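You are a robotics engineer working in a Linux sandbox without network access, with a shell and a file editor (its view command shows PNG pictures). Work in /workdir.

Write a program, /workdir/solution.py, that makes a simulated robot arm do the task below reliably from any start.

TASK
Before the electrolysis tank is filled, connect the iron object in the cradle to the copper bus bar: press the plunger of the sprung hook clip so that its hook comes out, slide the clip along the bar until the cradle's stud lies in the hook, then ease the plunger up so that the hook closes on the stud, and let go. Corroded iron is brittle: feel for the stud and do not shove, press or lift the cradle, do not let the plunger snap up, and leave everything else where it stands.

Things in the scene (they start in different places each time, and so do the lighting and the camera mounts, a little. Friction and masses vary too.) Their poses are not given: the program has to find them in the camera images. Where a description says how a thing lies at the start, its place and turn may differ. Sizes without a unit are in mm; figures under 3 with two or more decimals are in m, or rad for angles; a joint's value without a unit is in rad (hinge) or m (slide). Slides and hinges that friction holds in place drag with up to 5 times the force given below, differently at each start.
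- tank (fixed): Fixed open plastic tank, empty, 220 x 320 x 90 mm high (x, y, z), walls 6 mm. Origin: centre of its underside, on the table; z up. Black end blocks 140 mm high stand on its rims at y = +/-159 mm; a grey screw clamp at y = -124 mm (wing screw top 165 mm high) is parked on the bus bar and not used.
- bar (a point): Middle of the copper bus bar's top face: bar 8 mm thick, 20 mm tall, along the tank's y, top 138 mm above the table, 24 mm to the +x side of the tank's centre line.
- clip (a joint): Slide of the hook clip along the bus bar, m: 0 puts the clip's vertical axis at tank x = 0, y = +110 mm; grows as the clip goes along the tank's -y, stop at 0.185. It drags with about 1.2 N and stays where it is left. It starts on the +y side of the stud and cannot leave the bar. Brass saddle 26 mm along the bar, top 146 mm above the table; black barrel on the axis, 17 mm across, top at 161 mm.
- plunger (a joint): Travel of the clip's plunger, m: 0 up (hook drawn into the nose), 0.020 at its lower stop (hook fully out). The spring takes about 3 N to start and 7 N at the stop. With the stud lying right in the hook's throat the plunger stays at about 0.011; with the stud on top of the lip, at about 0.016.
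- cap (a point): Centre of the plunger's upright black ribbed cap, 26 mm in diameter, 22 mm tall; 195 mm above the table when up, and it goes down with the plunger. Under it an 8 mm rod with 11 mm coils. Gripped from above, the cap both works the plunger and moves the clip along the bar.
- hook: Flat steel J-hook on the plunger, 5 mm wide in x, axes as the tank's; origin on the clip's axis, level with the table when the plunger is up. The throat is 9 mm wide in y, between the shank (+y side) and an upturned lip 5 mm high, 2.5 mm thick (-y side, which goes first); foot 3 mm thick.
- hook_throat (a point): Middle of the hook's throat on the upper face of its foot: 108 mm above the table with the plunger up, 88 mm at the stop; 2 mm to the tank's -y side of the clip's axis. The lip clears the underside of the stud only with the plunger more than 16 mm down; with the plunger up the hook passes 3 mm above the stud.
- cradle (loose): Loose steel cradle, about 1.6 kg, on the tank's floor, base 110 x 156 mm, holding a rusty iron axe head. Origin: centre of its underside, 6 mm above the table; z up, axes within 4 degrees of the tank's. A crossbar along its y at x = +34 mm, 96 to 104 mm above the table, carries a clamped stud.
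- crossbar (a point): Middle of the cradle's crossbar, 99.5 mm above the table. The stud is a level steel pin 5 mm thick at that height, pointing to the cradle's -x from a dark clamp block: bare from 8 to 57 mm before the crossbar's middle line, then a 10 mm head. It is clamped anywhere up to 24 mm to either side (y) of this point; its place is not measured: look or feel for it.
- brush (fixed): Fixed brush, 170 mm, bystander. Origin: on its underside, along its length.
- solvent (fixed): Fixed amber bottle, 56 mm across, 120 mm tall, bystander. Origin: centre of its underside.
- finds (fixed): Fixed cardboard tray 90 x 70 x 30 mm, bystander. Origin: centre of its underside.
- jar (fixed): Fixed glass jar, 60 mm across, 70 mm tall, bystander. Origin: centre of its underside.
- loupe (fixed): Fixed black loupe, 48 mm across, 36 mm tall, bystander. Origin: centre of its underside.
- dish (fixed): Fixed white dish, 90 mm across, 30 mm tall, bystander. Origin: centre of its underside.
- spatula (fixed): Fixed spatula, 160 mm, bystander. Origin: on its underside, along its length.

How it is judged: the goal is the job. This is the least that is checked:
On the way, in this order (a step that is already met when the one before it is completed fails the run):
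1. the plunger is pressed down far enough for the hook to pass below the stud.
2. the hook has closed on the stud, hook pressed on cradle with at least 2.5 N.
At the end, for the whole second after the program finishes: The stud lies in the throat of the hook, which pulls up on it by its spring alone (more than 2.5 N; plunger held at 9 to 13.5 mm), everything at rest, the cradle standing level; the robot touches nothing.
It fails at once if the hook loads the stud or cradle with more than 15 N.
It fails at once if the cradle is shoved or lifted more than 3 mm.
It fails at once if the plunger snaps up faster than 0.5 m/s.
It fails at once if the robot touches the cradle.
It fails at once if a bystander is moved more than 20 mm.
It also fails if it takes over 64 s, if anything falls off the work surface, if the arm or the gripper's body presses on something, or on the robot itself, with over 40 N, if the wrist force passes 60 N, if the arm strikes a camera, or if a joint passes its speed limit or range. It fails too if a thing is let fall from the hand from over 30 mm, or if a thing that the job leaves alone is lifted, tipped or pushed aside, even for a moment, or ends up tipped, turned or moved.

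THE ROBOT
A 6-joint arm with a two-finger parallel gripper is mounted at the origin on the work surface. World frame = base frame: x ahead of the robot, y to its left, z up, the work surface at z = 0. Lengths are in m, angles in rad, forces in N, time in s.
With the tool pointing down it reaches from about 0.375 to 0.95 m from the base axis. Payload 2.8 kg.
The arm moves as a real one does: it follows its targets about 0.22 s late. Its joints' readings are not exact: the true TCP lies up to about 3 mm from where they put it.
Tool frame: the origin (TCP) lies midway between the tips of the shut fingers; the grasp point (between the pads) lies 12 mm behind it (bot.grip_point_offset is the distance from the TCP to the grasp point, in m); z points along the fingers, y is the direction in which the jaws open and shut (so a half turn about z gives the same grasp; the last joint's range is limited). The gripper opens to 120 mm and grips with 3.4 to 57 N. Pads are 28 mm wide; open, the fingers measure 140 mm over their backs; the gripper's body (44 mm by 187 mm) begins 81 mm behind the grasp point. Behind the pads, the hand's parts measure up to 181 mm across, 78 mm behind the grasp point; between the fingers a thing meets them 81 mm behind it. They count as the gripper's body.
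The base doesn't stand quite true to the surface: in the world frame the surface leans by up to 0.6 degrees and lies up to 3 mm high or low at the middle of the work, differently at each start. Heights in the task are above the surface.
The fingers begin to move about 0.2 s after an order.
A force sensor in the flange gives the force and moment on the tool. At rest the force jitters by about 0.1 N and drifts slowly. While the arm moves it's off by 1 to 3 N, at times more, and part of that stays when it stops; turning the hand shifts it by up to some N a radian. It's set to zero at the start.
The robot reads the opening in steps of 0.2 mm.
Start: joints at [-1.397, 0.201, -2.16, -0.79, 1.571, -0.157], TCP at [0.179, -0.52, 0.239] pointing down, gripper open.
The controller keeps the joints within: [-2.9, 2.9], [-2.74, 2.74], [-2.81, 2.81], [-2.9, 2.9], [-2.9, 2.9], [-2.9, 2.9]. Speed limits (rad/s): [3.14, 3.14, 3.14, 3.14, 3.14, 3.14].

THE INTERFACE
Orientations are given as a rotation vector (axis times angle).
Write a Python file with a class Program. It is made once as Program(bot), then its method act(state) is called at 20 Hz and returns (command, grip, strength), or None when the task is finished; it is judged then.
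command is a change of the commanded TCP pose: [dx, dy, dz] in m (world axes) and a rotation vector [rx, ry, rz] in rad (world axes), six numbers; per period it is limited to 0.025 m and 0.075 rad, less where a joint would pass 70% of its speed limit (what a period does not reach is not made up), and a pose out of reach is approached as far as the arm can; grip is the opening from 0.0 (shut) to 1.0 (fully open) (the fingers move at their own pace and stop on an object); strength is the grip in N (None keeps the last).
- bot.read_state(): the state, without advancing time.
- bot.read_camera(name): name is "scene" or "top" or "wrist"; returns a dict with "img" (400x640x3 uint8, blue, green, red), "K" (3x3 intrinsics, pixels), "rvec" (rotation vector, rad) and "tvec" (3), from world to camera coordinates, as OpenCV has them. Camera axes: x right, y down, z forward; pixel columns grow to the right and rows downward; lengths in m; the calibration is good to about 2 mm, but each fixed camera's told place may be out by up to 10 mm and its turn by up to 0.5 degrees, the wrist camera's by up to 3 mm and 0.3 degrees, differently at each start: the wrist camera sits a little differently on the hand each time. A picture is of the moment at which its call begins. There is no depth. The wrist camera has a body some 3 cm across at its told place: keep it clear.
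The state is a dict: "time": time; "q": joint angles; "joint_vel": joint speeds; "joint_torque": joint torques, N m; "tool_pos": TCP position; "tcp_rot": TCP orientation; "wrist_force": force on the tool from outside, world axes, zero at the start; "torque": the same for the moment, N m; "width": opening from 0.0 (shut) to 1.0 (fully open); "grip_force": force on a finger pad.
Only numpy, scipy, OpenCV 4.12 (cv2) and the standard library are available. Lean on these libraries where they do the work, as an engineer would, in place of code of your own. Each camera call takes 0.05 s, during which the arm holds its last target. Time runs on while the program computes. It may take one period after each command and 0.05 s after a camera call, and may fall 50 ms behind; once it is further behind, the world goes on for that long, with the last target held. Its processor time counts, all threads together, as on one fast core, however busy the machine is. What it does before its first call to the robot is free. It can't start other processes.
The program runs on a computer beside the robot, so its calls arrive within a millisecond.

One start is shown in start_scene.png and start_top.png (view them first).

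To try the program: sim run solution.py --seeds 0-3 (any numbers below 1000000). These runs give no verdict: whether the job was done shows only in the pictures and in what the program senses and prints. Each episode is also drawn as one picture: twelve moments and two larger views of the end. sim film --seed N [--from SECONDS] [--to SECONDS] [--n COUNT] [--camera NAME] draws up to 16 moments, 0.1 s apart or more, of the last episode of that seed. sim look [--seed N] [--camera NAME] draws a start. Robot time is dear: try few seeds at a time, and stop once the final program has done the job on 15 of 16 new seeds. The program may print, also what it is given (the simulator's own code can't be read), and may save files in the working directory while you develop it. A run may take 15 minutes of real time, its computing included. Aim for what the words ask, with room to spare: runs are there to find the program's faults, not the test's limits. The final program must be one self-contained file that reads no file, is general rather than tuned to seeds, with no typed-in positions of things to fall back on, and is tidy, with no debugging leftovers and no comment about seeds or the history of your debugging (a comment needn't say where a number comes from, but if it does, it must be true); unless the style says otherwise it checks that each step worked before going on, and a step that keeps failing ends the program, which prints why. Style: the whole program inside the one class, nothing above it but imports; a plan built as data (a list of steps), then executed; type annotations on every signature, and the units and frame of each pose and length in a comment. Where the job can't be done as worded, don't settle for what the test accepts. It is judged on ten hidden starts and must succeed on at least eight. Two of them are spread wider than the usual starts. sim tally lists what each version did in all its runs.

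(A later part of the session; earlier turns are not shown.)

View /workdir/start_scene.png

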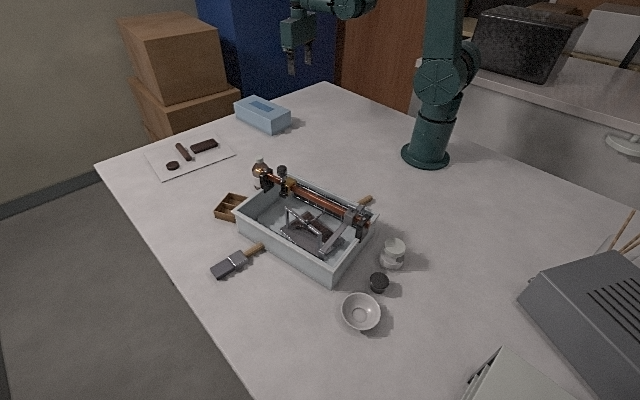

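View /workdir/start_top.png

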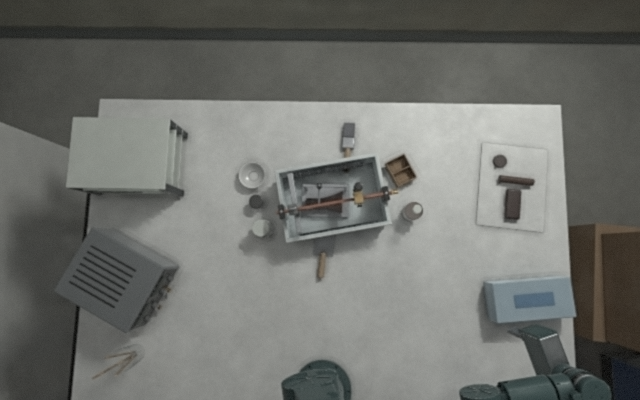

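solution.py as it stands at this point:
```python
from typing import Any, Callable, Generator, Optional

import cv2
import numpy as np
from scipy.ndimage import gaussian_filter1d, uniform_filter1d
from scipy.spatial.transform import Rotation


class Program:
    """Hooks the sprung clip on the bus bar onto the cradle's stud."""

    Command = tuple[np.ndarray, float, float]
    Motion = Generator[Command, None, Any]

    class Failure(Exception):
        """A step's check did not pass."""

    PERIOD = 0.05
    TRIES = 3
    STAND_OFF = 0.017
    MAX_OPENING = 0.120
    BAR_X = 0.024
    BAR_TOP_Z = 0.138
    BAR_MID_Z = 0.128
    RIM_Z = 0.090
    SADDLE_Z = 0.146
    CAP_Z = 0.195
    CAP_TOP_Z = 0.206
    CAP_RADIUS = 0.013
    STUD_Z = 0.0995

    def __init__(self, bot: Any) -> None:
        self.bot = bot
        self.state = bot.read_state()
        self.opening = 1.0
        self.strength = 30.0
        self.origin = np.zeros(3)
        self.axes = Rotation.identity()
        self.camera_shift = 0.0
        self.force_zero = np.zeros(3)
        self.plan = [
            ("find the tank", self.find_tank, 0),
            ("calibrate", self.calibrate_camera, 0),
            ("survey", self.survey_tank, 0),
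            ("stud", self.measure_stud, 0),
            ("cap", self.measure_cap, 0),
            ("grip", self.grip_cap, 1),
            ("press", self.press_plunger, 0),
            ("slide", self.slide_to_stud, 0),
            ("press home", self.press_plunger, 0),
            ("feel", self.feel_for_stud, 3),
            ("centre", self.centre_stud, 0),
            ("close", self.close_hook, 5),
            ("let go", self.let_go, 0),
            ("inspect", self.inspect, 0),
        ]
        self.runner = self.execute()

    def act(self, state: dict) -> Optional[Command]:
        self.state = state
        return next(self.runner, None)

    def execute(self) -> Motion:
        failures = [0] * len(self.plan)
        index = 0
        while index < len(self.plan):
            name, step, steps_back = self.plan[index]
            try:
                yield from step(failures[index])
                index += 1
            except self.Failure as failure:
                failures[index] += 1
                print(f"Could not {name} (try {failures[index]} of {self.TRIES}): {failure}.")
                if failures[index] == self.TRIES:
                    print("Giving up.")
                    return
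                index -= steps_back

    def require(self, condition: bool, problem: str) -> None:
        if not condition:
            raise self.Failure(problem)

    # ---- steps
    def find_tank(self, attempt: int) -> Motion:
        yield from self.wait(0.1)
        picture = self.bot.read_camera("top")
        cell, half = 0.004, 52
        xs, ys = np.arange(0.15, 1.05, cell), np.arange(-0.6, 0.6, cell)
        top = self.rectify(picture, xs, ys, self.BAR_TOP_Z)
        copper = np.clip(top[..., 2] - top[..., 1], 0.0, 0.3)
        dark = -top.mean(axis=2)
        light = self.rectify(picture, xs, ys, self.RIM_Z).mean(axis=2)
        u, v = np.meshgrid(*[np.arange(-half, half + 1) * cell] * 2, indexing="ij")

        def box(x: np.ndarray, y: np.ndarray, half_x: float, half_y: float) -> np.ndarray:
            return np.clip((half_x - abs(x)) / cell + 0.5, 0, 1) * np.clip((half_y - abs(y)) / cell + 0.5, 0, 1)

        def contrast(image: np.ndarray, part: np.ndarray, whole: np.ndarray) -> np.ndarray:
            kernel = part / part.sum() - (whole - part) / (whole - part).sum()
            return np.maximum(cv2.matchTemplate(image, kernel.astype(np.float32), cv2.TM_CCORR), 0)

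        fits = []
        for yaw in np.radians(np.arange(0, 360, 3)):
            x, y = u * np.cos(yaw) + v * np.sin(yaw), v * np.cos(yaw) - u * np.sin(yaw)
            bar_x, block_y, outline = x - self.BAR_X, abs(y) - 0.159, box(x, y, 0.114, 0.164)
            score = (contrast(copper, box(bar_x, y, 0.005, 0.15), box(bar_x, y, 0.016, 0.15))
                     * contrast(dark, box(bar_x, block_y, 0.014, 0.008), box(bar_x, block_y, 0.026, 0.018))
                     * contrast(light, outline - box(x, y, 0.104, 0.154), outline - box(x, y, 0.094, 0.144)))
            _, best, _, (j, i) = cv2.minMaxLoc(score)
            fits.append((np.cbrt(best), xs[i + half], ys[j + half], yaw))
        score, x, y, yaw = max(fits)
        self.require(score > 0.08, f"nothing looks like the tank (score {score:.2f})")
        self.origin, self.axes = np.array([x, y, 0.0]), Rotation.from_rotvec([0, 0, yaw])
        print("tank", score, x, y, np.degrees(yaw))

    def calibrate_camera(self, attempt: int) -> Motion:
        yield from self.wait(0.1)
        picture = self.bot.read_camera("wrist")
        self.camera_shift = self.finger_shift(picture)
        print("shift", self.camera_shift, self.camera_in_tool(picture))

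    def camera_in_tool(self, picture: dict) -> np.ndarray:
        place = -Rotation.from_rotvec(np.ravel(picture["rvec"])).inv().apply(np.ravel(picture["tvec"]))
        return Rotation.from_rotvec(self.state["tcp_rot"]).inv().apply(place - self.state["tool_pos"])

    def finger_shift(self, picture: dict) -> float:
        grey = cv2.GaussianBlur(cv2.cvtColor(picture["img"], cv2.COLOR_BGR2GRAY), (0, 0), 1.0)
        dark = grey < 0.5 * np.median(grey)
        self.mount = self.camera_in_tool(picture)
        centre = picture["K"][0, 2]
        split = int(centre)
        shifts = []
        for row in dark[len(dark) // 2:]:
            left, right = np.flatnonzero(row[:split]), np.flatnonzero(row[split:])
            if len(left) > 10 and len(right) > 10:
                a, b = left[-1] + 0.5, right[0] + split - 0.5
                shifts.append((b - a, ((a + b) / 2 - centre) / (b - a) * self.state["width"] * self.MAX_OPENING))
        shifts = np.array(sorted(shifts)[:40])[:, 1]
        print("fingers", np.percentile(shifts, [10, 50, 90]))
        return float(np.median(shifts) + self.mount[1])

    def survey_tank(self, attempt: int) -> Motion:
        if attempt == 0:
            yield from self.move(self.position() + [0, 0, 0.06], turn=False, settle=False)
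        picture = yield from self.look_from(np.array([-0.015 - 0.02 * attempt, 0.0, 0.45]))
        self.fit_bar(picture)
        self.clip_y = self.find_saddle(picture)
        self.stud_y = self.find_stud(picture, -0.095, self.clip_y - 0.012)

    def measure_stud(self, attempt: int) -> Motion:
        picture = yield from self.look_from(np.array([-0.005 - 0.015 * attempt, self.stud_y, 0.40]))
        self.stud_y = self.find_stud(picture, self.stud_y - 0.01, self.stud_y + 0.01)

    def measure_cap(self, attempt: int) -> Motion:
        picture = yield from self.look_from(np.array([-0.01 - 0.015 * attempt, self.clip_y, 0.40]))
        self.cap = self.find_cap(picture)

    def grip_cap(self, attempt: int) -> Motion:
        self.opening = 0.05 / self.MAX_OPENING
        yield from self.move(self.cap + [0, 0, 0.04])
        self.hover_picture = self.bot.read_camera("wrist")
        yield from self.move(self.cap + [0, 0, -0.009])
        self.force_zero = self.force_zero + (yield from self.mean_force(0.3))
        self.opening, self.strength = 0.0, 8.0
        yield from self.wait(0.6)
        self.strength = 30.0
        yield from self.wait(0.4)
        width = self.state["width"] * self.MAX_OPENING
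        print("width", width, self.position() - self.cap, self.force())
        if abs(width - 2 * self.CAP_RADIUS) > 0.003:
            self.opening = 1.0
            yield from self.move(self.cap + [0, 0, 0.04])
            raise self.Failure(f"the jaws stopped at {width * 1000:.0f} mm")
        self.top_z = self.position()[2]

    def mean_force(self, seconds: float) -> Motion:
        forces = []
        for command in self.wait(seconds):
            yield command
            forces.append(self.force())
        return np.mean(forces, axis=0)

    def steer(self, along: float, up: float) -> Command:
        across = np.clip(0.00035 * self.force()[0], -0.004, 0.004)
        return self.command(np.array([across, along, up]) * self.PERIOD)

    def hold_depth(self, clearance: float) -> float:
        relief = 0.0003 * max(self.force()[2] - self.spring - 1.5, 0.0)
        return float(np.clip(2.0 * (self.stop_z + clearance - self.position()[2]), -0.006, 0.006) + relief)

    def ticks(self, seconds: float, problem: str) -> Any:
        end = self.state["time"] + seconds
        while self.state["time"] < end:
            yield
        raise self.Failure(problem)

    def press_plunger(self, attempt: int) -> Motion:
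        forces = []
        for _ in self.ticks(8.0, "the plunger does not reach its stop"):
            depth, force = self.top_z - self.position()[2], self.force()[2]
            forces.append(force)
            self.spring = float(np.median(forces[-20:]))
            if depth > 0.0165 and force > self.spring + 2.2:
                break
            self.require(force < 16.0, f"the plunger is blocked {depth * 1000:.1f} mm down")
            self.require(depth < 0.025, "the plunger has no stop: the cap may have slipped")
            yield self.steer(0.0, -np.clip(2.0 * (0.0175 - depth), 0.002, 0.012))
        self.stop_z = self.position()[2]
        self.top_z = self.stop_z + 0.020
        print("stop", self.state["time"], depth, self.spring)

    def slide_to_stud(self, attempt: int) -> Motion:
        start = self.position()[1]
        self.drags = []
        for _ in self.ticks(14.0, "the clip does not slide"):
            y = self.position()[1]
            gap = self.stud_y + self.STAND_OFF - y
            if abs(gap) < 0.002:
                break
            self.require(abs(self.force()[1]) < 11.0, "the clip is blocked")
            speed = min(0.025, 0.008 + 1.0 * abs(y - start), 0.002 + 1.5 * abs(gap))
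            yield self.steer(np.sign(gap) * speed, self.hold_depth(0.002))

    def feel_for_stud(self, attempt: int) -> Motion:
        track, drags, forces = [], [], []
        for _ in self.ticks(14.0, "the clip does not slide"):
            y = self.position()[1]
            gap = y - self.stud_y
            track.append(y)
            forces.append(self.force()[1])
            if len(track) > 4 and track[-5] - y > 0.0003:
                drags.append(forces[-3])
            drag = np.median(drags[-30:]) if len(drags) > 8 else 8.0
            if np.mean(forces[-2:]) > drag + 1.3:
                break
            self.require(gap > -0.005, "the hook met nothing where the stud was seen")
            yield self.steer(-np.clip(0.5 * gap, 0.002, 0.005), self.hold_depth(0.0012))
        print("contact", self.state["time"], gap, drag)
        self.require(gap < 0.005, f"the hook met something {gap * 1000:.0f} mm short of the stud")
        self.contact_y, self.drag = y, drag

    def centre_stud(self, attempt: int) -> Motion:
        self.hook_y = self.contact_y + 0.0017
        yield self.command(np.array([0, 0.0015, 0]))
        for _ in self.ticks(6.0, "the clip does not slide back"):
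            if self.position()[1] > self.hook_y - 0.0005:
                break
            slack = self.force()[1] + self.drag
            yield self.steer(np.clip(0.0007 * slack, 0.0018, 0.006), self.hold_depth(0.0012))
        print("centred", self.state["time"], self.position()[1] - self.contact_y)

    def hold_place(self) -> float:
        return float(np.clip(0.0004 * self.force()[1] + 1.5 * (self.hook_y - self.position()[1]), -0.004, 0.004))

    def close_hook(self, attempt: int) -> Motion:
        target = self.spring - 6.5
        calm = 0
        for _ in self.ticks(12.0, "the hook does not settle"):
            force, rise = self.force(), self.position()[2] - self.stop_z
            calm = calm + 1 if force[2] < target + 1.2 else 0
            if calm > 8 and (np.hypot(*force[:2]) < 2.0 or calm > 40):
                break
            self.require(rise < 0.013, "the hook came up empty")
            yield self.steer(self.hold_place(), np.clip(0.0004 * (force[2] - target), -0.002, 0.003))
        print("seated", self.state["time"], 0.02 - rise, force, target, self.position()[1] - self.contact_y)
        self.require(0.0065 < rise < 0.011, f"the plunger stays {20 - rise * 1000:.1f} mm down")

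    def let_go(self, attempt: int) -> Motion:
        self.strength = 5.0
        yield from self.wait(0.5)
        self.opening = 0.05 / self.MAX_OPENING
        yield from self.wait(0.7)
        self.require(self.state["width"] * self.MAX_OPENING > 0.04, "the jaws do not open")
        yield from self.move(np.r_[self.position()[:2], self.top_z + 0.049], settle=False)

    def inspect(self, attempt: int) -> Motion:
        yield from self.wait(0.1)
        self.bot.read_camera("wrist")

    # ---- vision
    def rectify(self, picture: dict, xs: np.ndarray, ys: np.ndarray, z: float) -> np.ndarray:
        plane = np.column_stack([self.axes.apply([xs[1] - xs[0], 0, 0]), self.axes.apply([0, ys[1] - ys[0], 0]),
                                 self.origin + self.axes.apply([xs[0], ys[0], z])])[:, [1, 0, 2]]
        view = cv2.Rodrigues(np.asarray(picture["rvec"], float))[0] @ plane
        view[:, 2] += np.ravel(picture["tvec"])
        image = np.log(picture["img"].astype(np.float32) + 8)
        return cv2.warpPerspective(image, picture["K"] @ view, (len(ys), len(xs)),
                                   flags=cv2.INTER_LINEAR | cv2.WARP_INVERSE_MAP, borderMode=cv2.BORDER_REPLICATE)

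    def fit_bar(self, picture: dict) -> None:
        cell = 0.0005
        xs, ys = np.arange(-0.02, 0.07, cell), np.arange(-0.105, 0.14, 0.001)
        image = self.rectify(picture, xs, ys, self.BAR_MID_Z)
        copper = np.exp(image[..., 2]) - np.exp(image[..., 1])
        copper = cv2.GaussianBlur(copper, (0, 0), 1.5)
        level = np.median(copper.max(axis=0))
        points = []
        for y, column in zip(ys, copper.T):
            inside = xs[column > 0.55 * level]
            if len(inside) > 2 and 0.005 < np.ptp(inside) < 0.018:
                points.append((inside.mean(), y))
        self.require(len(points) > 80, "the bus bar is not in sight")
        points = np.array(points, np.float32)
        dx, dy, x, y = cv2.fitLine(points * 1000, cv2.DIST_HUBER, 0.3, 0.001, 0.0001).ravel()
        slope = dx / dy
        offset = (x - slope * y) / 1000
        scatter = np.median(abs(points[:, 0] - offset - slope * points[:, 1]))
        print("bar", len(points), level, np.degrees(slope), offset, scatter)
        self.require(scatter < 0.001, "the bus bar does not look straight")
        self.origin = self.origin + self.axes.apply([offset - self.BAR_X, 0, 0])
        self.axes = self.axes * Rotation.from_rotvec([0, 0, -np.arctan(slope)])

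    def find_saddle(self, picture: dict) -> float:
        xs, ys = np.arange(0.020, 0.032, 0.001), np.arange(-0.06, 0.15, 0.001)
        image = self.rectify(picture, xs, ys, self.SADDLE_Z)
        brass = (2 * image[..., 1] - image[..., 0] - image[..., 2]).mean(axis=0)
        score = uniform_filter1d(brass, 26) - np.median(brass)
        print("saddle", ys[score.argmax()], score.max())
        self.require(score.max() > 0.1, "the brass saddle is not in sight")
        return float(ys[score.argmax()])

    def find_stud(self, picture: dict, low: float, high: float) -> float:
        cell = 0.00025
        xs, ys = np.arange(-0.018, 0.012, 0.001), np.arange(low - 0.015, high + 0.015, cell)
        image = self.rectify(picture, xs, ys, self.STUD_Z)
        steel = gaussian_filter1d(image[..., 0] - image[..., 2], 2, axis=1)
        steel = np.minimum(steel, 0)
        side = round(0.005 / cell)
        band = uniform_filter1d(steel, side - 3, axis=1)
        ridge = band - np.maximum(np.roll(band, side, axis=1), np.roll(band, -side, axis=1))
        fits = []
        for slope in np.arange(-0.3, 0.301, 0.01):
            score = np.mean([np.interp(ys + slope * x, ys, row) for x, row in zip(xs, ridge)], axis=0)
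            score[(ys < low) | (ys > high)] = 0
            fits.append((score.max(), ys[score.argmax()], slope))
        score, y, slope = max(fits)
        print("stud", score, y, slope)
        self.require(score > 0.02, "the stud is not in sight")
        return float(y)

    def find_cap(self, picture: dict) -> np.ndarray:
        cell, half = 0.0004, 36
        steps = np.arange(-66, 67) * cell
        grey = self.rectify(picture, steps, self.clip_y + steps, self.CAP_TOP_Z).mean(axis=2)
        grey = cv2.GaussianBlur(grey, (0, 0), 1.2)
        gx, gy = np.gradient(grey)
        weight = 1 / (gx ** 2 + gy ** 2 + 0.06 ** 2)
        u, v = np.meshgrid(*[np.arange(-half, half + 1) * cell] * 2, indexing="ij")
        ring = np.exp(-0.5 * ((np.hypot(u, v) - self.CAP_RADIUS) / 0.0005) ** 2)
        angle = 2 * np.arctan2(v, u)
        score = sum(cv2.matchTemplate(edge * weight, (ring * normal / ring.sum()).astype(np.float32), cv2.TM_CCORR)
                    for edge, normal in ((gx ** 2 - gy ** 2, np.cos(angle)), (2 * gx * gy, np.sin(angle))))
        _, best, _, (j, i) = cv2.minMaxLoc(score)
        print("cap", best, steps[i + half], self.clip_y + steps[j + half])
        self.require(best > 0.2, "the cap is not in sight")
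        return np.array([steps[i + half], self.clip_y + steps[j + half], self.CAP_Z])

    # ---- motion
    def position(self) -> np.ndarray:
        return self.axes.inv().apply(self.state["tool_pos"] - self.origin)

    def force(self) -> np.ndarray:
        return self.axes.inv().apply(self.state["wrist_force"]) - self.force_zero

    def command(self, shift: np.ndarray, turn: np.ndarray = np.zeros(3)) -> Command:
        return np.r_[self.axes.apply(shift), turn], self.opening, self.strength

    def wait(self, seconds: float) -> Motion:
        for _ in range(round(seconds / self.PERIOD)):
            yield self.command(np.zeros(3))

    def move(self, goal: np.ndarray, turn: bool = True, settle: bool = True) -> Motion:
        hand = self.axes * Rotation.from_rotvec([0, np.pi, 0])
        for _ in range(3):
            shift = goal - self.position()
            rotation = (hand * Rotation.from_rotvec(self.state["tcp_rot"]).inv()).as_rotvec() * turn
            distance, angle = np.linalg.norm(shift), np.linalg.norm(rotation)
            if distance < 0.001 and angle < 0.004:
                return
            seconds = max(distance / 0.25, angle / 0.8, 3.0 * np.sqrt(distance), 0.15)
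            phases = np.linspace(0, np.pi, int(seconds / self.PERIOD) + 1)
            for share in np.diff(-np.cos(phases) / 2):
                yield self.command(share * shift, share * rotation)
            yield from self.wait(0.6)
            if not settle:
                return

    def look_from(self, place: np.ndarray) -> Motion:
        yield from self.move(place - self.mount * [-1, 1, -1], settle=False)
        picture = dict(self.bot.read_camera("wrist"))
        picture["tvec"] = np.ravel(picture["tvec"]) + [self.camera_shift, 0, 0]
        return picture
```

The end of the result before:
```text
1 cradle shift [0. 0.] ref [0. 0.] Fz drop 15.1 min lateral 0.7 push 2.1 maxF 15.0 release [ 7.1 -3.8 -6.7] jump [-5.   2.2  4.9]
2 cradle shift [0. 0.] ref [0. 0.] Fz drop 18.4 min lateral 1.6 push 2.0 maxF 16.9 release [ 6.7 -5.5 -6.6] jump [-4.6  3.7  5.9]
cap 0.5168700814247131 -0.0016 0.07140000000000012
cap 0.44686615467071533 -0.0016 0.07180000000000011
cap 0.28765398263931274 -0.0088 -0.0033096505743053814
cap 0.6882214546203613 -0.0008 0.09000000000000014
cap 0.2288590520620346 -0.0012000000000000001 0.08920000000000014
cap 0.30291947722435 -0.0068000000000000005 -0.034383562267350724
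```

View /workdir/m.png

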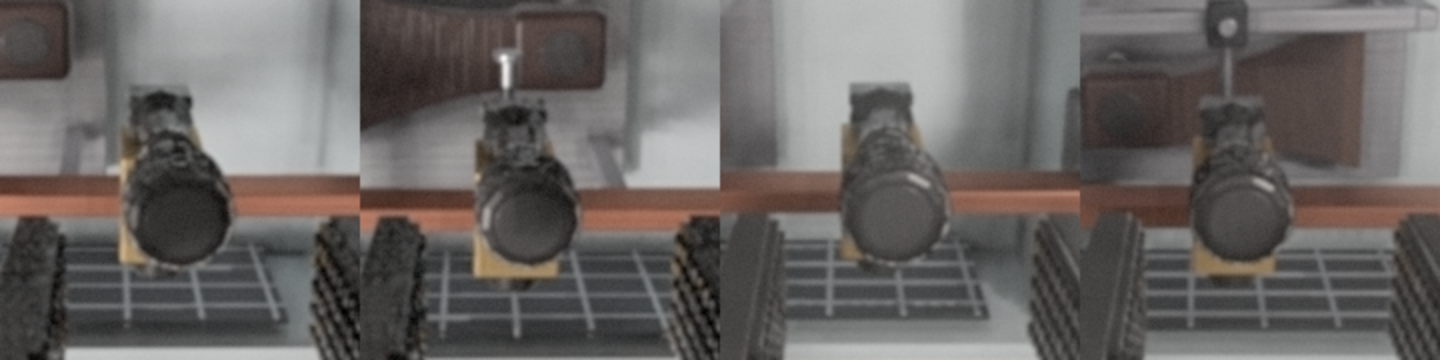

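```bash
cd /workdir; cat > solution.py <<'E'
from typing import Any, Callable, Generator, Iterator, Optional

import cv2
import numpy as np
from scipy.ndimage import gaussian_filter1d, uniform_filter1d
from scipy.spatial.transform import Rotation


class Program:
    """Hooks the sprung clip on the bus bar onto the cradle's stud.

    Units are m, rad, N and s. Poses, lengths and forces are in the tank frame unless a
    comment says otherwise: origin on the table under the tank's centre, y along the bar
    (the clip slides towards -y), x across it towards the bar, z up. The hand points down,
    its jaws close along y, and its camera is on the -x side, where the bar hides nothing.
    """

    # TCP change (m and rad, world axes), opening (0 to 1), grip (N).
    Command = tuple[np.ndarray, float, float]
    Motion = Generator[Command, None, Any]

    class Failure(Exception):
        """A step's check did not pass."""

    PERIOD = 0.05  # s
    TRIES = 3  # of each step

    # The apparatus (m, tank frame).
    BAR_X = 0.024
    BAR_TOP_Z = 0.138
    BAR_MID_Z = 0.128
    RIM_Z = 0.090
    SADDLE_Z = 0.146
    STUD_Z = 0.0995
    CAP_Z = 0.195  # centre, plunger up
    CAP_TOP_Z = 0.206  # plunger up
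    CAP_RADIUS = 0.013
    STROKE = 0.020  # of the plunger

    # The hand (m).
    FULL_GAP = 0.120  # between the open jaws
    CLEAR_GAP = 0.050  # between the jaws when they pass the cap
    HOVER = 0.045  # TCP above the cap's centre, fingers clear of everything

    # The work (m along the tank's y or z, N).
    STAND_OFF = 0.017  # clip's axis before the stud, with the lip still clear of it
    BACK_OFF = 0.0017  # from the shank's touch to near the middle of the throat
    TOUCH = 1.3  # force above the clip's drag that tells of the stud
    SIDE_LOAD = 10.0  # force across the bar while the hook closes, see close_hook

    def __init__(self, bot: Any) -> None:
        self.bot = bot
        self.state = bot.read_state()
        self.gap = self.FULL_GAP  # m, ordered between the jaws
        self.strength = 8.0  # N, ordered grip

        # Measured by the steps.
        self.origin = np.zeros(3)  # m, tank frame's origin in the world frame
        self.axes = Rotation.identity()  # tank axes to world axes
        self.mount = np.zeros(3)  # m, wrist camera's told place in the tool frame
        self.camera_shift = 0.0  # m, correction of that place along the camera's x
        self.stud_y = 0.0  # m, where the stud crosses the clip's path, as seen
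        self.cap = np.zeros(3)  # m, the cap's centre at the start
        self.first_picture: dict = {}  # from above the cap, plunger up
        self.force_zero = np.zeros(3)  # N, sensor's reading with the hand free
        self.stop_z = 0.0  # m, TCP height with the plunger at its lower stop
        self.spring = 0.0  # N, the spring's push near that stop
        self.drag = 0.0  # N, the clip's friction on the bar
        self.hook_y = 0.0  # m, TCP y with the stud in the middle of the throat

        # What is done, the method that does it, and how many steps to go back if it fails.
        self.plan: list[tuple[str, Callable[[int], Program.Motion], int]] = [
            ("find the tank", self.find_tank, 0),
            ("calibrate the wrist camera", self.calibrate_camera, 0),
            ("survey the tank", self.survey_tank, 0),
            ("measure the stud", self.measure_stud, 1),
            ("measure the cap", self.measure_cap, 0),
            ("grip the cap", self.grip_cap, 1),
            ("press the plunger", self.press_plunger, 0),
            ("slide the clip up to the stud", self.slide_clip, 0),
            ("find the plunger's stop", self.find_stop, 0),
            ("feel for the stud", self.feel_for_stud, 3),
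            ("centre the stud in the throat", self.centre_stud, 0),
            ("close the hook", self.close_hook, 5),
            ("let go", self.let_go, 0),
            ("confirm that the hook holds", self.inspect, 0),
        ]
        self.runner = self.execute()

    def act(self, state: dict) -> Optional[Command]:
        self.state = state
        return next(self.runner, None)

    def execute(self) -> Motion:
        """Run the plan. Each step is told how often it has failed so far."""
        failures = [0] * len(self.plan)
        index = 0
        while index < len(self.plan):
            name, step, steps_back = self.plan[index]
            try:
                yield from step(failures[index])
                index += 1
            except self.Failure as failure:
                failures[index] += 1
                print(f"Could not {name} (try {failures[index]} of {self.TRIES}): {failure}.")
                if failures[index] == self.TRIES:
                    print("Giving up.")
                    return
                index -= steps_back
        print("Done: the hook holds the stud.")

    def require(self, condition: bool, problem: str) -> None:
        if not condition:
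            raise self.Failure(problem)

    # ---------------------------------------------------------------- steps: looking

    def find_tank(self, attempt: int) -> Motion:
        """Place the tank frame to a centimetre or two with the top camera."""
        yield from self.wait(0.1)
        x, y, yaw = self.match_tank(self.bot.read_camera("top"))
        self.origin, self.axes = np.array([x, y, 0.0]), Rotation.from_rotvec([0, 0, yaw])

    def calibrate_camera(self, attempt: int) -> Motion:
        """Correct the camera's told place along the jaws, from the open fingers in its picture."""
        yield from self.move(self.position() + [0, 0, 0.06 if attempt == 0 else 0.02], turn=False, passes=1)
        picture = self.bot.read_camera("wrist")
        tool = Rotation.from_rotvec(self.state["tcp_rot"])
        self.mount = tool.inv().apply(self.camera_place(picture) - self.state["tool_pos"])
        self.camera_shift = self.find_jaw_middle(picture) + self.mount[1]
        self.require(abs(self.camera_shift) < 0.006, "the fingers are not where they should be")

    def survey_tank(self, attempt: int) -> Motion:
        """Line the tank frame up with the bar, and find the clip and the stud along it."""
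        picture = yield from self.look_from(np.array([-0.015 - 0.02 * attempt, 0.0, 0.45]))
        offset, angle = self.fit_bar(picture)
        self.origin = self.origin + self.axes.apply([offset, 0, 0])
        self.axes = self.axes * Rotation.from_rotvec([0, 0, angle])
        self.cap = np.array([0.0, self.find_saddle(picture), self.CAP_Z])
        self.stud_y = self.find_stud(picture, -0.095, self.cap[1] - 0.012)

    def measure_stud(self, attempt: int) -> Motion:
        """Look straight down on the stud, so that an error in its height does not matter."""
        picture = yield from self.look_from(np.array([-0.005 - 0.015 * attempt, self.stud_y, 0.40]))
        stud_y = self.find_stud(picture, self.stud_y - 0.012, self.stud_y + 0.012)
        self.require(abs(stud_y - self.stud_y) < 0.004, "two views of it disagree")
        self.stud_y = stud_y

    def measure_cap(self, attempt: int) -> Motion:
        """Look straight down on the cap, for the same reason."""
        picture = yield from self.look_from(np.array([-0.005 - 0.015 * attempt, self.cap[1], 0.40]))
        self.cap = self.find_cap(picture, self.cap[1])

    # ---------------------------------------------------------------- steps: working the clip

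    def grip_cap(self, attempt: int) -> Motion:
        """Shut the jaws lightly, so that they centre on the cap, and then firmly."""
        self.gap = self.CLEAR_GAP
        self.first_picture = yield from self.look_from(self.camera_over(self.cap))
        yield from self.move(self.cap + [0, 0, 0.0025 - self.bot.grip_point_offset])
        self.force_zero = self.force_zero + (yield from self.mean_force(0.3))
        self.gap, self.strength = 0.0, 8.0
        yield from self.wait(0.6)
        self.strength = 35.0
        yield from self.wait(0.3)
        width = self.state["width"] * self.FULL_GAP
        if abs(width - 2 * self.CAP_RADIUS) > 0.003:
            yield from self.let_go(attempt)
            raise self.Failure(f"the jaws stopped at {width * 1000:.0f} mm")
        self.stop_z = self.position()[2] - self.STROKE

    def press_plunger(self, attempt: int) -> Motion:
        """Bring the hook out, stopping short of the plunger's stop."""
        for _ in self.periods(6.0, "the plunger does not go down"):
            if self.rise() < 0.003:
                break
            self.require(self.force()[2] < 14.0, "the plunger is blocked")
            yield self.steer(0.0, -min(0.012, 2.0 * self.rise() - 0.002))
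        self.spring = float(self.force()[2])
        self.require(self.spring > 2.5, "the spring does not push back")

    def slide_clip(self, attempt: int) -> Motion:
        """Slide to just before the stud, starting gently while the joints reverse."""
        start = self.position()[1]
        for _ in self.periods(14.0, "the clip does not slide"):
            y = self.position()[1]
            way = self.stud_y + self.STAND_OFF - y
            if abs(way) < 0.002:
                return
            self.require(abs(self.force()[1]) < 11.0, "the clip is blocked")
            speed = min(0.028, 0.010 + abs(y - start), 0.002 + 1.5 * abs(way))  # m/s
            yield self.steer(np.sign(way) * speed, self.hold_rise(0.0025))

    def find_stop(self, attempt: int) -> Motion:
        """Touch the plunger's stop beside the stud: the bar need not be level in the world."""
        pushes = []
        for _ in self.periods(8.0, "the plunger does not reach its stop"):
            pushes.append(self.force()[2])
            spring = min(float(np.median(pushes[-20:])), self.spring + 2.0)
            if pushes[-1] > spring + 2.2:
                break
            self.require(self.rise() > -0.006, "the cap slips in the jaws")
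            yield self.steer(0.0, -0.003)
        self.require(self.rise() < 0.004, "the plunger stops early")
        self.stop_z, self.spring = self.position()[2], spring

    def feel_for_stud(self, attempt: int) -> Motion:
        """Creep on, lip under the stud, until the shank touches it."""
        track, pushes, drags = [], [], []
        for _ in self.periods(14.0, "the clip does not slide"):
            track.append(self.position()[1])
            pushes.append(self.force()[1])
            way = track[-1] - self.stud_y
            if len(track) > 4 and track[-5] - track[-1] > 0.0003:
                drags.append(pushes[-3])
            self.drag = float(np.median(drags[-30:])) if len(drags) > 8 else 8.0
            if np.mean(pushes[-2:]) > self.drag + self.TOUCH:
                break
            self.require(way > -0.005, "the hook met nothing where the stud was seen")
            yield self.steer(-np.clip(0.5 * way, 0.002, 0.005), self.hold_rise(0.0012))
        self.require(way < 0.005, f"the hook met something {way * 1000:.0f} mm short of the stud")
        self.hook_y = track[-1] + self.BACK_OFF

    def centre_stud(self, attempt: int) -> Motion:
        """Take the shank off the stud: fast through the arm's slack, slowly once the clip moves."""
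        yield self.command(np.array([0.0, 0.0015, 0.0]))
        for _ in self.periods(6.0, "the clip does not slide back"):
            if self.position()[1] > self.hook_y - 0.0005:
                return
            slack = self.force()[1] + self.drag  # N still needed to move the clip back
            yield self.steer(np.clip(0.0007 * slack, 0.0018, 0.006), self.hold_rise(0.0012))

    def close_hook(self, attempt: int) -> Motion:
        """Ease the plunger up until the stud, not the hand, carries the spring.

        With less than about 5 N on the hand, the arm's servo makes up its friction lag in one
        lunge, which would pull hard on the stud. A steady side load, borne by the bar alone,
        prevents that.
        """
        track, pushes, springs = [], [], [self.spring - 1.0] * 10
        seated = 0
        for _ in self.periods(14.0, "the hook does not settle"):
            force = self.force()
            track.append(self.rise())
            pushes.append(force[2])
            if len(track) > 4 and track[-1] - track[-5] > 0.0002:
                springs.append(pushes[-3])
            push_left = force[2] - (np.median(springs[-25:]) - 4.0)  # N, yet to pass to the stud
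            seated = seated + 1 if push_left < 1.2 else 0
            if seated > 5:
                break
            self.require(track[-1] < 0.013, "the hook came up empty")
            up = np.clip(0.00045 * push_left, -0.002, 0.002)
            if track[-1] > 0.003:
                up = min(up, 0.001 * max(-force[0] - 0.7 * self.SIDE_LOAD, 0.0))
            along = 0.0004 * force[1] + 1.5 * (self.hook_y - self.position()[1])
            yield self.steer(np.clip(along, -0.004, 0.004), up, self.SIDE_LOAD)
        travel = self.STROKE - track[-1]
        self.require(0.009 < travel < 0.0135, f"the plunger stays {travel * 1000:.1f} mm down")

    def let_go(self, attempt: int) -> Motion:
        """Open in one go, as a loosened grip would lose the side load, and rise clear."""
        self.gap = self.CLEAR_GAP
        yield from self.wait(0.8)
        self.require(self.state["width"] * self.FULL_GAP > 0.8 * self.CLEAR_GAP, "the jaws do not open")
        yield from self.move(np.r_[self.position()[:2], self.CAP_Z + self.HOVER], passes=1)

    def inspect(self, attempt: int) -> Motion:
        """See that the cap has stayed down: looked at aslant, a lower cap seems nearer in x."""
        place = self.camera_over(np.array([self.cap[0], self.hook_y, self.CAP_Z]))
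        picture = yield from self.look_from(place)
        shift = self.find_cap(self.first_picture, self.cap[1])[0] - self.find_cap(picture, self.hook_y)[0]
        travel = shift * (place[2] - self.CAP_TOP_Z) / (self.cap[0] - shift - place[0])
        self.require(travel > 0.005, "the cap has come back up")

    # ---------------------------------------------------------------- vision

    @staticmethod
    def camera_place(picture: dict) -> np.ndarray:
        """The camera's centre (m, world frame)."""
        return -Rotation.from_rotvec(np.ravel(picture["rvec"])).inv().apply(np.ravel(picture["tvec"]))

    def rectify(self, picture: dict, xs: np.ndarray, ys: np.ndarray, z: float) -> np.ndarray:
        """Log colours (blue, green, red) on the level grid xs (rows) by ys (columns) at height z."""
        plane = np.column_stack([self.axes.apply([0, ys[1] - ys[0], 0]),
                                 self.axes.apply([xs[1] - xs[0], 0, 0]),
                                 self.origin + self.axes.apply([xs[0], ys[0], z])])
        view = Rotation.from_rotvec(np.ravel(picture["rvec"])).as_matrix() @ plane
        view[:, 2] += np.ravel(picture["tvec"])
        return cv2.warpPerspective(np.log(picture["img"].astype(np.float32) + 8), picture["K"] @ view,
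                                   (len(ys), len(xs)), flags=cv2.INTER_LINEAR | cv2.WARP_INVERSE_MAP,
                                   borderMode=cv2.BORDER_REPLICATE)

    def match_tank(self, picture: dict) -> tuple[float, float, float]:
        """The x, y (m) and yaw (rad) in the world frame at which bar, end blocks and rim all match."""
        cell, half = 0.004, 52  # m a cell, cells from a template's middle to its edge
        xs, ys = np.arange(0.15, 1.05, cell), np.arange(-0.6, 0.6, cell)  # m, the arm's workspace
        top = self.rectify(picture, xs, ys, self.BAR_TOP_Z)
        copper = np.clip(top[..., 2] - top[..., 1], 0.0, 0.3)
        dark = -top.mean(axis=2)
        light = self.rectify(picture, xs, ys, self.RIM_Z).mean(axis=2)
        u, v = np.meshgrid(*[np.arange(-half, half + 1) * cell] * 2, indexing="ij")

        def box(x: np.ndarray, y: np.ndarray, half_x: float, half_y: float) -> np.ndarray:
            return np.clip((half_x - abs(x)) / cell + 0.5, 0, 1) * np.clip((half_y - abs(y)) / cell + 0.5, 0, 1)

        def contrast(image: np.ndarray, part: np.ndarray, whole: np.ndarray) -> np.ndarray:
            kernel = part / part.sum() - (whole - part) / (whole - part).sum()
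            return np.maximum(cv2.matchTemplate(image, kernel.astype(np.float32), cv2.TM_CCORR), 0)

        fits = []
        for yaw in np.radians(np.arange(0, 360, 3)):
            x, y = u * np.cos(yaw) + v * np.sin(yaw), v * np.cos(yaw) - u * np.sin(yaw)  # m, tank frame
            bar_x, block_y, outline = x - self.BAR_X, abs(y) - 0.159, box(x, y, 0.114, 0.164)
            scores = (contrast(copper, box(bar_x, y, 0.005, 0.15), box(bar_x, y, 0.016, 0.15))
                      * contrast(dark, box(bar_x, block_y, 0.014, 0.008), box(bar_x, block_y, 0.026, 0.018))
                      * contrast(light, outline - box(x, y, 0.104, 0.154), outline - box(x, y, 0.094, 0.144)))
            _, best, _, (j, i) = cv2.minMaxLoc(scores)
            fits.append((np.cbrt(best), xs[i + half], ys[j + half], yaw))
        score, x, y, yaw = max(fits)
        self.require(score > 0.08, "nothing in the picture looks like it")
        return x, y, yaw

    def find_jaw_middle(self, picture: dict) -> float:
        """Where the plane midway between the open jaws lies (m, along the camera's x)."""
        grey = cv2.GaussianBlur(cv2.cvtColor(picture["img"], cv2.COLOR_BGR2GRAY), (0, 0), 1.0)
        centre = picture["K"][0, 2]
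        split = int(centre)
        spans = []  # pixels: width and middle of the gap between the fingers, row by row
        for row in grey[len(grey) // 2:] < 0.5 * np.median(grey):
            left, right = np.flatnonzero(row[:split]), np.flatnonzero(row[split:]) + split
            if len(left) > 10 and len(right) > 10:
                spans.append((right[0] - left[-1] - 1, (right[0] + left[-1]) / 2 - centre))
        self.require(len(spans) > 40, "the fingers are not in sight")
        widths, middles = np.array(sorted(spans)[:40]).T
        return float(np.median(middles / widths)) * self.state["width"] * self.FULL_GAP

    def fit_bar(self, picture: dict) -> tuple[float, float]:
        """The shift in x (m) and turn about z (rad) that line the tank frame up with the bar."""
        xs, ys = np.arange(-0.02, 0.07, 0.0005), np.arange(-0.105, 0.14, 0.001)
        image = np.exp(self.rectify(picture, xs, ys, self.BAR_MID_Z))
        copper = cv2.GaussianBlur(image[..., 2] - image[..., 1], (0, 0), 1.5)
        points = []
        for y, column in zip(ys, (copper > 0.55 * np.median(copper.max(axis=0))).T):
            if column.any() and 0.005 < np.ptp(xs[column]) < 0.018:
                points.append((xs[column].mean(), y))
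        self.require(len(points) > 80, "the bus bar is not in sight")
        points = np.array(points, np.float32)
        dx, dy, x, y = cv2.fitLine(points * 1000, cv2.DIST_HUBER, 0.3, 0.001, 0.0001).ravel()  # mm
        slope, crossing = dx / dy, (x - y * dx / dy) / 1000
        scatter = np.median(abs(points[:, 0] - crossing - slope * points[:, 1]))
        self.require(scatter < 0.001, "the bus bar does not look straight")
        return float(crossing) - self.BAR_X, -float(np.arctan(slope))

    def find_saddle(self, picture: dict) -> float:
        """The y (m) of the 26 mm stretch of yellow brass on the bar."""
        xs, ys = np.arange(0.020, 0.032, 0.001), np.arange(-0.06, 0.15, 0.001)
        image = self.rectify(picture, xs, ys, self.SADDLE_Z)
        brass = (2 * image[..., 1] - image[..., 0] - image[..., 2]).mean(axis=0)
        scores = uniform_filter1d(brass, 26) - np.median(brass)
        self.require(scores.max() > 0.08, "the brass saddle is not in sight")
        return float(ys[scores.argmax()])

    def find_stud(self, picture: dict, low: float, high: float) -> float:
        """The y (m), between low and high, at which a 5 mm grey line with rust on both sides crosses x = 0."""
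        cell = 0.00025  # m, along y
        xs, ys = np.arange(-0.018, 0.012, 0.001), np.arange(low - 0.015, high + 0.015, cell)
        image = self.rectify(picture, xs, ys, self.STUD_Z)
        steel = np.minimum(gaussian_filter1d(image[..., 0] - image[..., 2], 2, axis=1), 0)
        width = round(0.005 / cell)
        band = uniform_filter1d(steel, width - 3, axis=1)
        ridge = band - np.maximum(np.roll(band, width, axis=1), np.roll(band, -width, axis=1))
        fits = []
        for slope in np.linspace(-0.3, 0.3, 31):
            scores = np.mean([np.interp(ys + slope * x, ys, row) for x, row in zip(xs, ridge)], axis=0)
            scores[(ys < low) | (ys > high)] = 0
            fits.append((scores.max(), ys[scores.argmax()]))
        score, y = max(fits)
        self.require(score > 0.02, "the stud is not in sight")
        return float(y)

    def find_cap(self, picture: dict, near_y: float) -> np.ndarray:
        """The raised cap's centre (m), from the circle whose edges, dark or glaring, fit its top best."""
        cell, half = 0.0004, 36  # m a cell, cells from the template's middle to its edge
        grid = np.arange(-70, 71) * cell
        grey = self.rectify(picture, grid, near_y + grid, self.CAP_TOP_Z).mean(axis=2)
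        gx, gy = np.gradient(cv2.GaussianBlur(grey, (0, 0), 1.2))
        weight = 1 / (gx ** 2 + gy ** 2 + 0.06 ** 2)
        u, v = np.meshgrid(*[np.arange(-half, half + 1) * cell] * 2, indexing="ij")
        ring = np.exp(-0.5 * ((np.hypot(u, v) - self.CAP_RADIUS) / 0.0005) ** 2)
        angle = 2 * np.arctan2(v, u)
        scores = sum(cv2.matchTemplate(edges * weight, (ring * normal / ring.sum()).astype(np.float32), cv2.TM_CCORR)
                     for edges, normal in ((gx ** 2 - gy ** 2, np.cos(angle)), (2 * gx * gy, np.sin(angle))))
        _, score, _, (j, i) = cv2.minMaxLoc(scores)
        self.require(score > 0.15, "the cap is not in sight")
        return np.array([grid[i + half], near_y + grid[j + half], self.CAP_Z])

    # ---------------------------------------------------------------- sensing and motion

    def position(self) -> np.ndarray:
        """The TCP (m, tank frame)."""
        return self.axes.inv().apply(self.state["tool_pos"] - self.origin)

    def rise(self) -> float:
        """The gripped plunger's height above its lower stop (m)."""
        return float(self.position()[2] - self.stop_z)

    def force(self) -> np.ndarray:
        """The force on the hand (N, tank axes)."""
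        return self.axes.inv().apply(self.state["wrist_force"]) - self.force_zero

    def mean_force(self, seconds: float) -> Motion:
        forces = []
        for command in self.wait(seconds):
            yield command
            forces.append(self.force())
        return np.mean(forces, axis=0)

    def command(self, shift: np.ndarray, turn: Any = (0.0, 0.0, 0.0)) -> Command:
        """One period's shift (m, tank axes) and turn (rad, world axes)."""
        return np.r_[self.axes.apply(shift), turn], self.gap / self.FULL_GAP, self.strength

    def steer(self, along: float, up: float, side_load: float = 0.0) -> Command:
        """Speeds in y and z (m/s), giving way in x until the hand presses that way with side_load (N)."""
        across = np.clip(0.00035 * (self.force()[0] + side_load), -0.004, 0.004)
        return self.command(np.array([across, along, up]) * self.PERIOD)

    def hold_rise(self, rise: float) -> float:
        """The speed in z (m/s) that keeps the plunger this far (m) off its stop, and yields if it touches."""
        relief = 0.0003 * max(self.force()[2] - self.spring - 2.0, 0.0)
        return float(np.clip(2.0 * (rise - self.rise()), -0.006, 0.006) + relief)

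    def periods(self, seconds: float, problem: str) -> Iterator[None]:
        """Drive a control loop, which fails if it is not left in time."""
        end = self.state["time"] + seconds
        while self.state["time"] < end:
            yield
        raise self.Failure(problem)

    def wait(self, seconds: float) -> Motion:
        for _ in range(round(seconds / self.PERIOD)):
            yield self.command(np.zeros(3))

    def move(self, goal: np.ndarray, turn: bool = True, passes: int = 3) -> Motion:
        """Move the free TCP smoothly to goal (m, tank frame); later passes take out what error is left."""
        hand = self.axes * Rotation.from_rotvec([0, np.pi, 0])  # tool axes to world axes
        for _ in range(passes):
            shift = goal - self.position()
            rotation = (hand * Rotation.from_rotvec(self.state["tcp_rot"]).inv()).as_rotvec() * turn
            distance, angle = np.linalg.norm(shift), np.linalg.norm(rotation)
            if distance < 0.001 and angle < 0.004:
                break
            seconds = max(distance / 0.25, angle / 0.8, 3.0 * np.sqrt(distance), 0.15)
            phases = np.linspace(0, np.pi, int(seconds / self.PERIOD) + 1)
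            for share in np.diff(-np.cos(phases) / 2):
                yield self.command(share * shift, share * rotation)
            yield from self.wait(0.6)
        self.require(np.linalg.norm(goal - self.position()) < 0.02, "the arm does not get there")

    def camera_offset(self) -> np.ndarray:
        """From the TCP to the wrist camera (m, tank axes)."""
        return self.mount * [-1, 1, -1]

    def camera_over(self, cap: np.ndarray) -> np.ndarray:
        """The camera's place (m, tank frame) while the TCP hovers over a cap at this point."""
        return cap + [0, 0, self.HOVER] + self.camera_offset()

    def look_from(self, place: np.ndarray) -> Motion:
        """Take the wrist camera to place (m, tank frame) and return its picture, with corrected pose."""
        yield from self.move(place - self.camera_offset(), passes=1)
        picture = dict(self.bot.read_camera("wrist"))
        picture["tvec"] = np.ravel(picture["tvec"]) + [self.camera_shift, 0, 0]
        return picture
E
cat > mk.sh <<'E'
#!/bin/bash
# builds dev.py = solution + logging
sed 's/^class Program:/class Base:/' solution.py > dev.py
cat >> dev.py <<'X'

import pickle, os, sys
class Spy:
    def __init__(s,bot): s.b=bot; s.pics=[]; s.grip_point_offset=bot.grip_point_offset
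    def read_state(s): return s.b.read_state()
    def read_camera(s,n):
        c=s.b.read_camera(n); p=s.p; s.pics.append((n,c,p.state,p.origin.copy(),p.axes,p.camera_shift)); return c
class Program(Base):
    def __init__(s,bot):
        sp=Spy(bot); sp.p=s; s.log=[]; s.notes={}; super().__init__(sp)
        if not os.path.exists('nolook'): s.plan.append(('devlook',s.devlook,0))
    def devlook(s,a):
        s.gap=0.12
        yield from s.look_from(np.array([-0.005,s.stud_y,0.40]))
    def require(s,c,p):
        f=sys._getframe(1); L=f.f_locals; n=f.f_code.co_name
        for k in ('score','travel','way'):
            if k in L and (k!='way' or 'short' in p): s.notes.setdefault(n+'.'+k,[]).append(round(float(L[k]),4))
        if n=='find_saddle': s.notes['saddle']=round(float(L['scores'].max()),2)
        if 'early' in p: s.notes['stoprise']=round(s.rise(),4)
        super().require(c,p)
    def act(s,st):
        c=super().act(st)
        s.log.append((st,s.position(),s.force(),None if c is None else (s.axes.inv().apply(c[0][:3]),c[1],c[2])))
        if c is None:
            n=len([f for f in os.listdir('d') if f.startswith('r_')])
            f='d/r_%03d_%d.pkl'%(n,s.origin[0]*1e4); s.contact_y=s.hook_y-s.BACK_OFF
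            print(f,s.notes,'drag %.1f spring %.1f shift %.4f stud %.4f'%(s.drag,s.spring,s.camera_shift,s.stud_y),s.cap.round(4))
            pickle.dump((s.bot.pics,s.log,{k:v for k,v in s.__dict__.items() if isinstance(v,(float,np.ndarray))}),open(f,'wb'))
        return c
X
E
./mk.sh; sim run dev.py --seeds 14-15; python3 rep.py 3; python3 plot.py -2 -1
```

View /workdir/m.png

```text
seed 14: ran (40.99 s, 0.19 s of it while the program computed)
  peaks (forces smoothed over 0.04 s; joint_speed as a share of its limit): {'wrist_N': 18.13, 'joint_speed': 0.25}
  printed:
    Done: the hook holds the stud.
    d/r_004_6245.pkl {'match_tank.score': [0.2066], 'saddle': 0.23, 'find_stud.score': [0.0606, 0.0601], 'find_cap.score': [0.659, 0.2673, 0.3002], 'stoprise': -0.0009, 'feel_for_stud.way': [-0.0004], 'close_hook.travel': [0.0108], 'inspect.travel': [0.0126]} drag 5.9 spring 6.1 shift 0.0023 stud -0.0365 [-0.0004  0.0876  0.195 ]
seed 15: ran (39.28 s, 0.38 s of it while the program computed)
  peaks (forces smoothed over 0.04 s; joint_speed as a share of its limit): {'wrist_N': 16.89, 'joint_speed': 0.3}
  printed:
    Done: the hook holds the stud.
    d/r_003_5018.pkl {'match_tank.score': [0.1712], 'saddle': 0.21, 'find_stud.score': [0.0663, 0.0736], 'find_cap.score': [0.5767, 0.3524, 0.2494], 'stoprise': 0.0003, 'feel_for_stud.way': [0.0008], 'close_hook.travel': [0.0105], 'inspect.travel': [0.0115]} drag 5.0 spring 5.7 shift -0.0011 stud 0.0090 [-0.0012  0.0828  0.195 ]
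seed 14 drawn, picture: /workdir/pics/film_10_14.png
seed 15 drawn, picture: /workdir/pics/film_10_15.png
2 run
3 cradle shift [0. 0.] ref [0. 0.] Fz drop 2.3 min lateral 11.1 push 2.0 maxF 16.7 release [-12.8   0.   -0.7] jump [ 5.1  0.5 -3.8]
4 cradle shift [-0.2  0. ] ref [0. 0.] Fz drop 3.2 min lateral 8.1 push 1.9 maxF 17.4 release [-13.7   2.3   1.2] jump [ 5.6 -1.3 -5.4]
```

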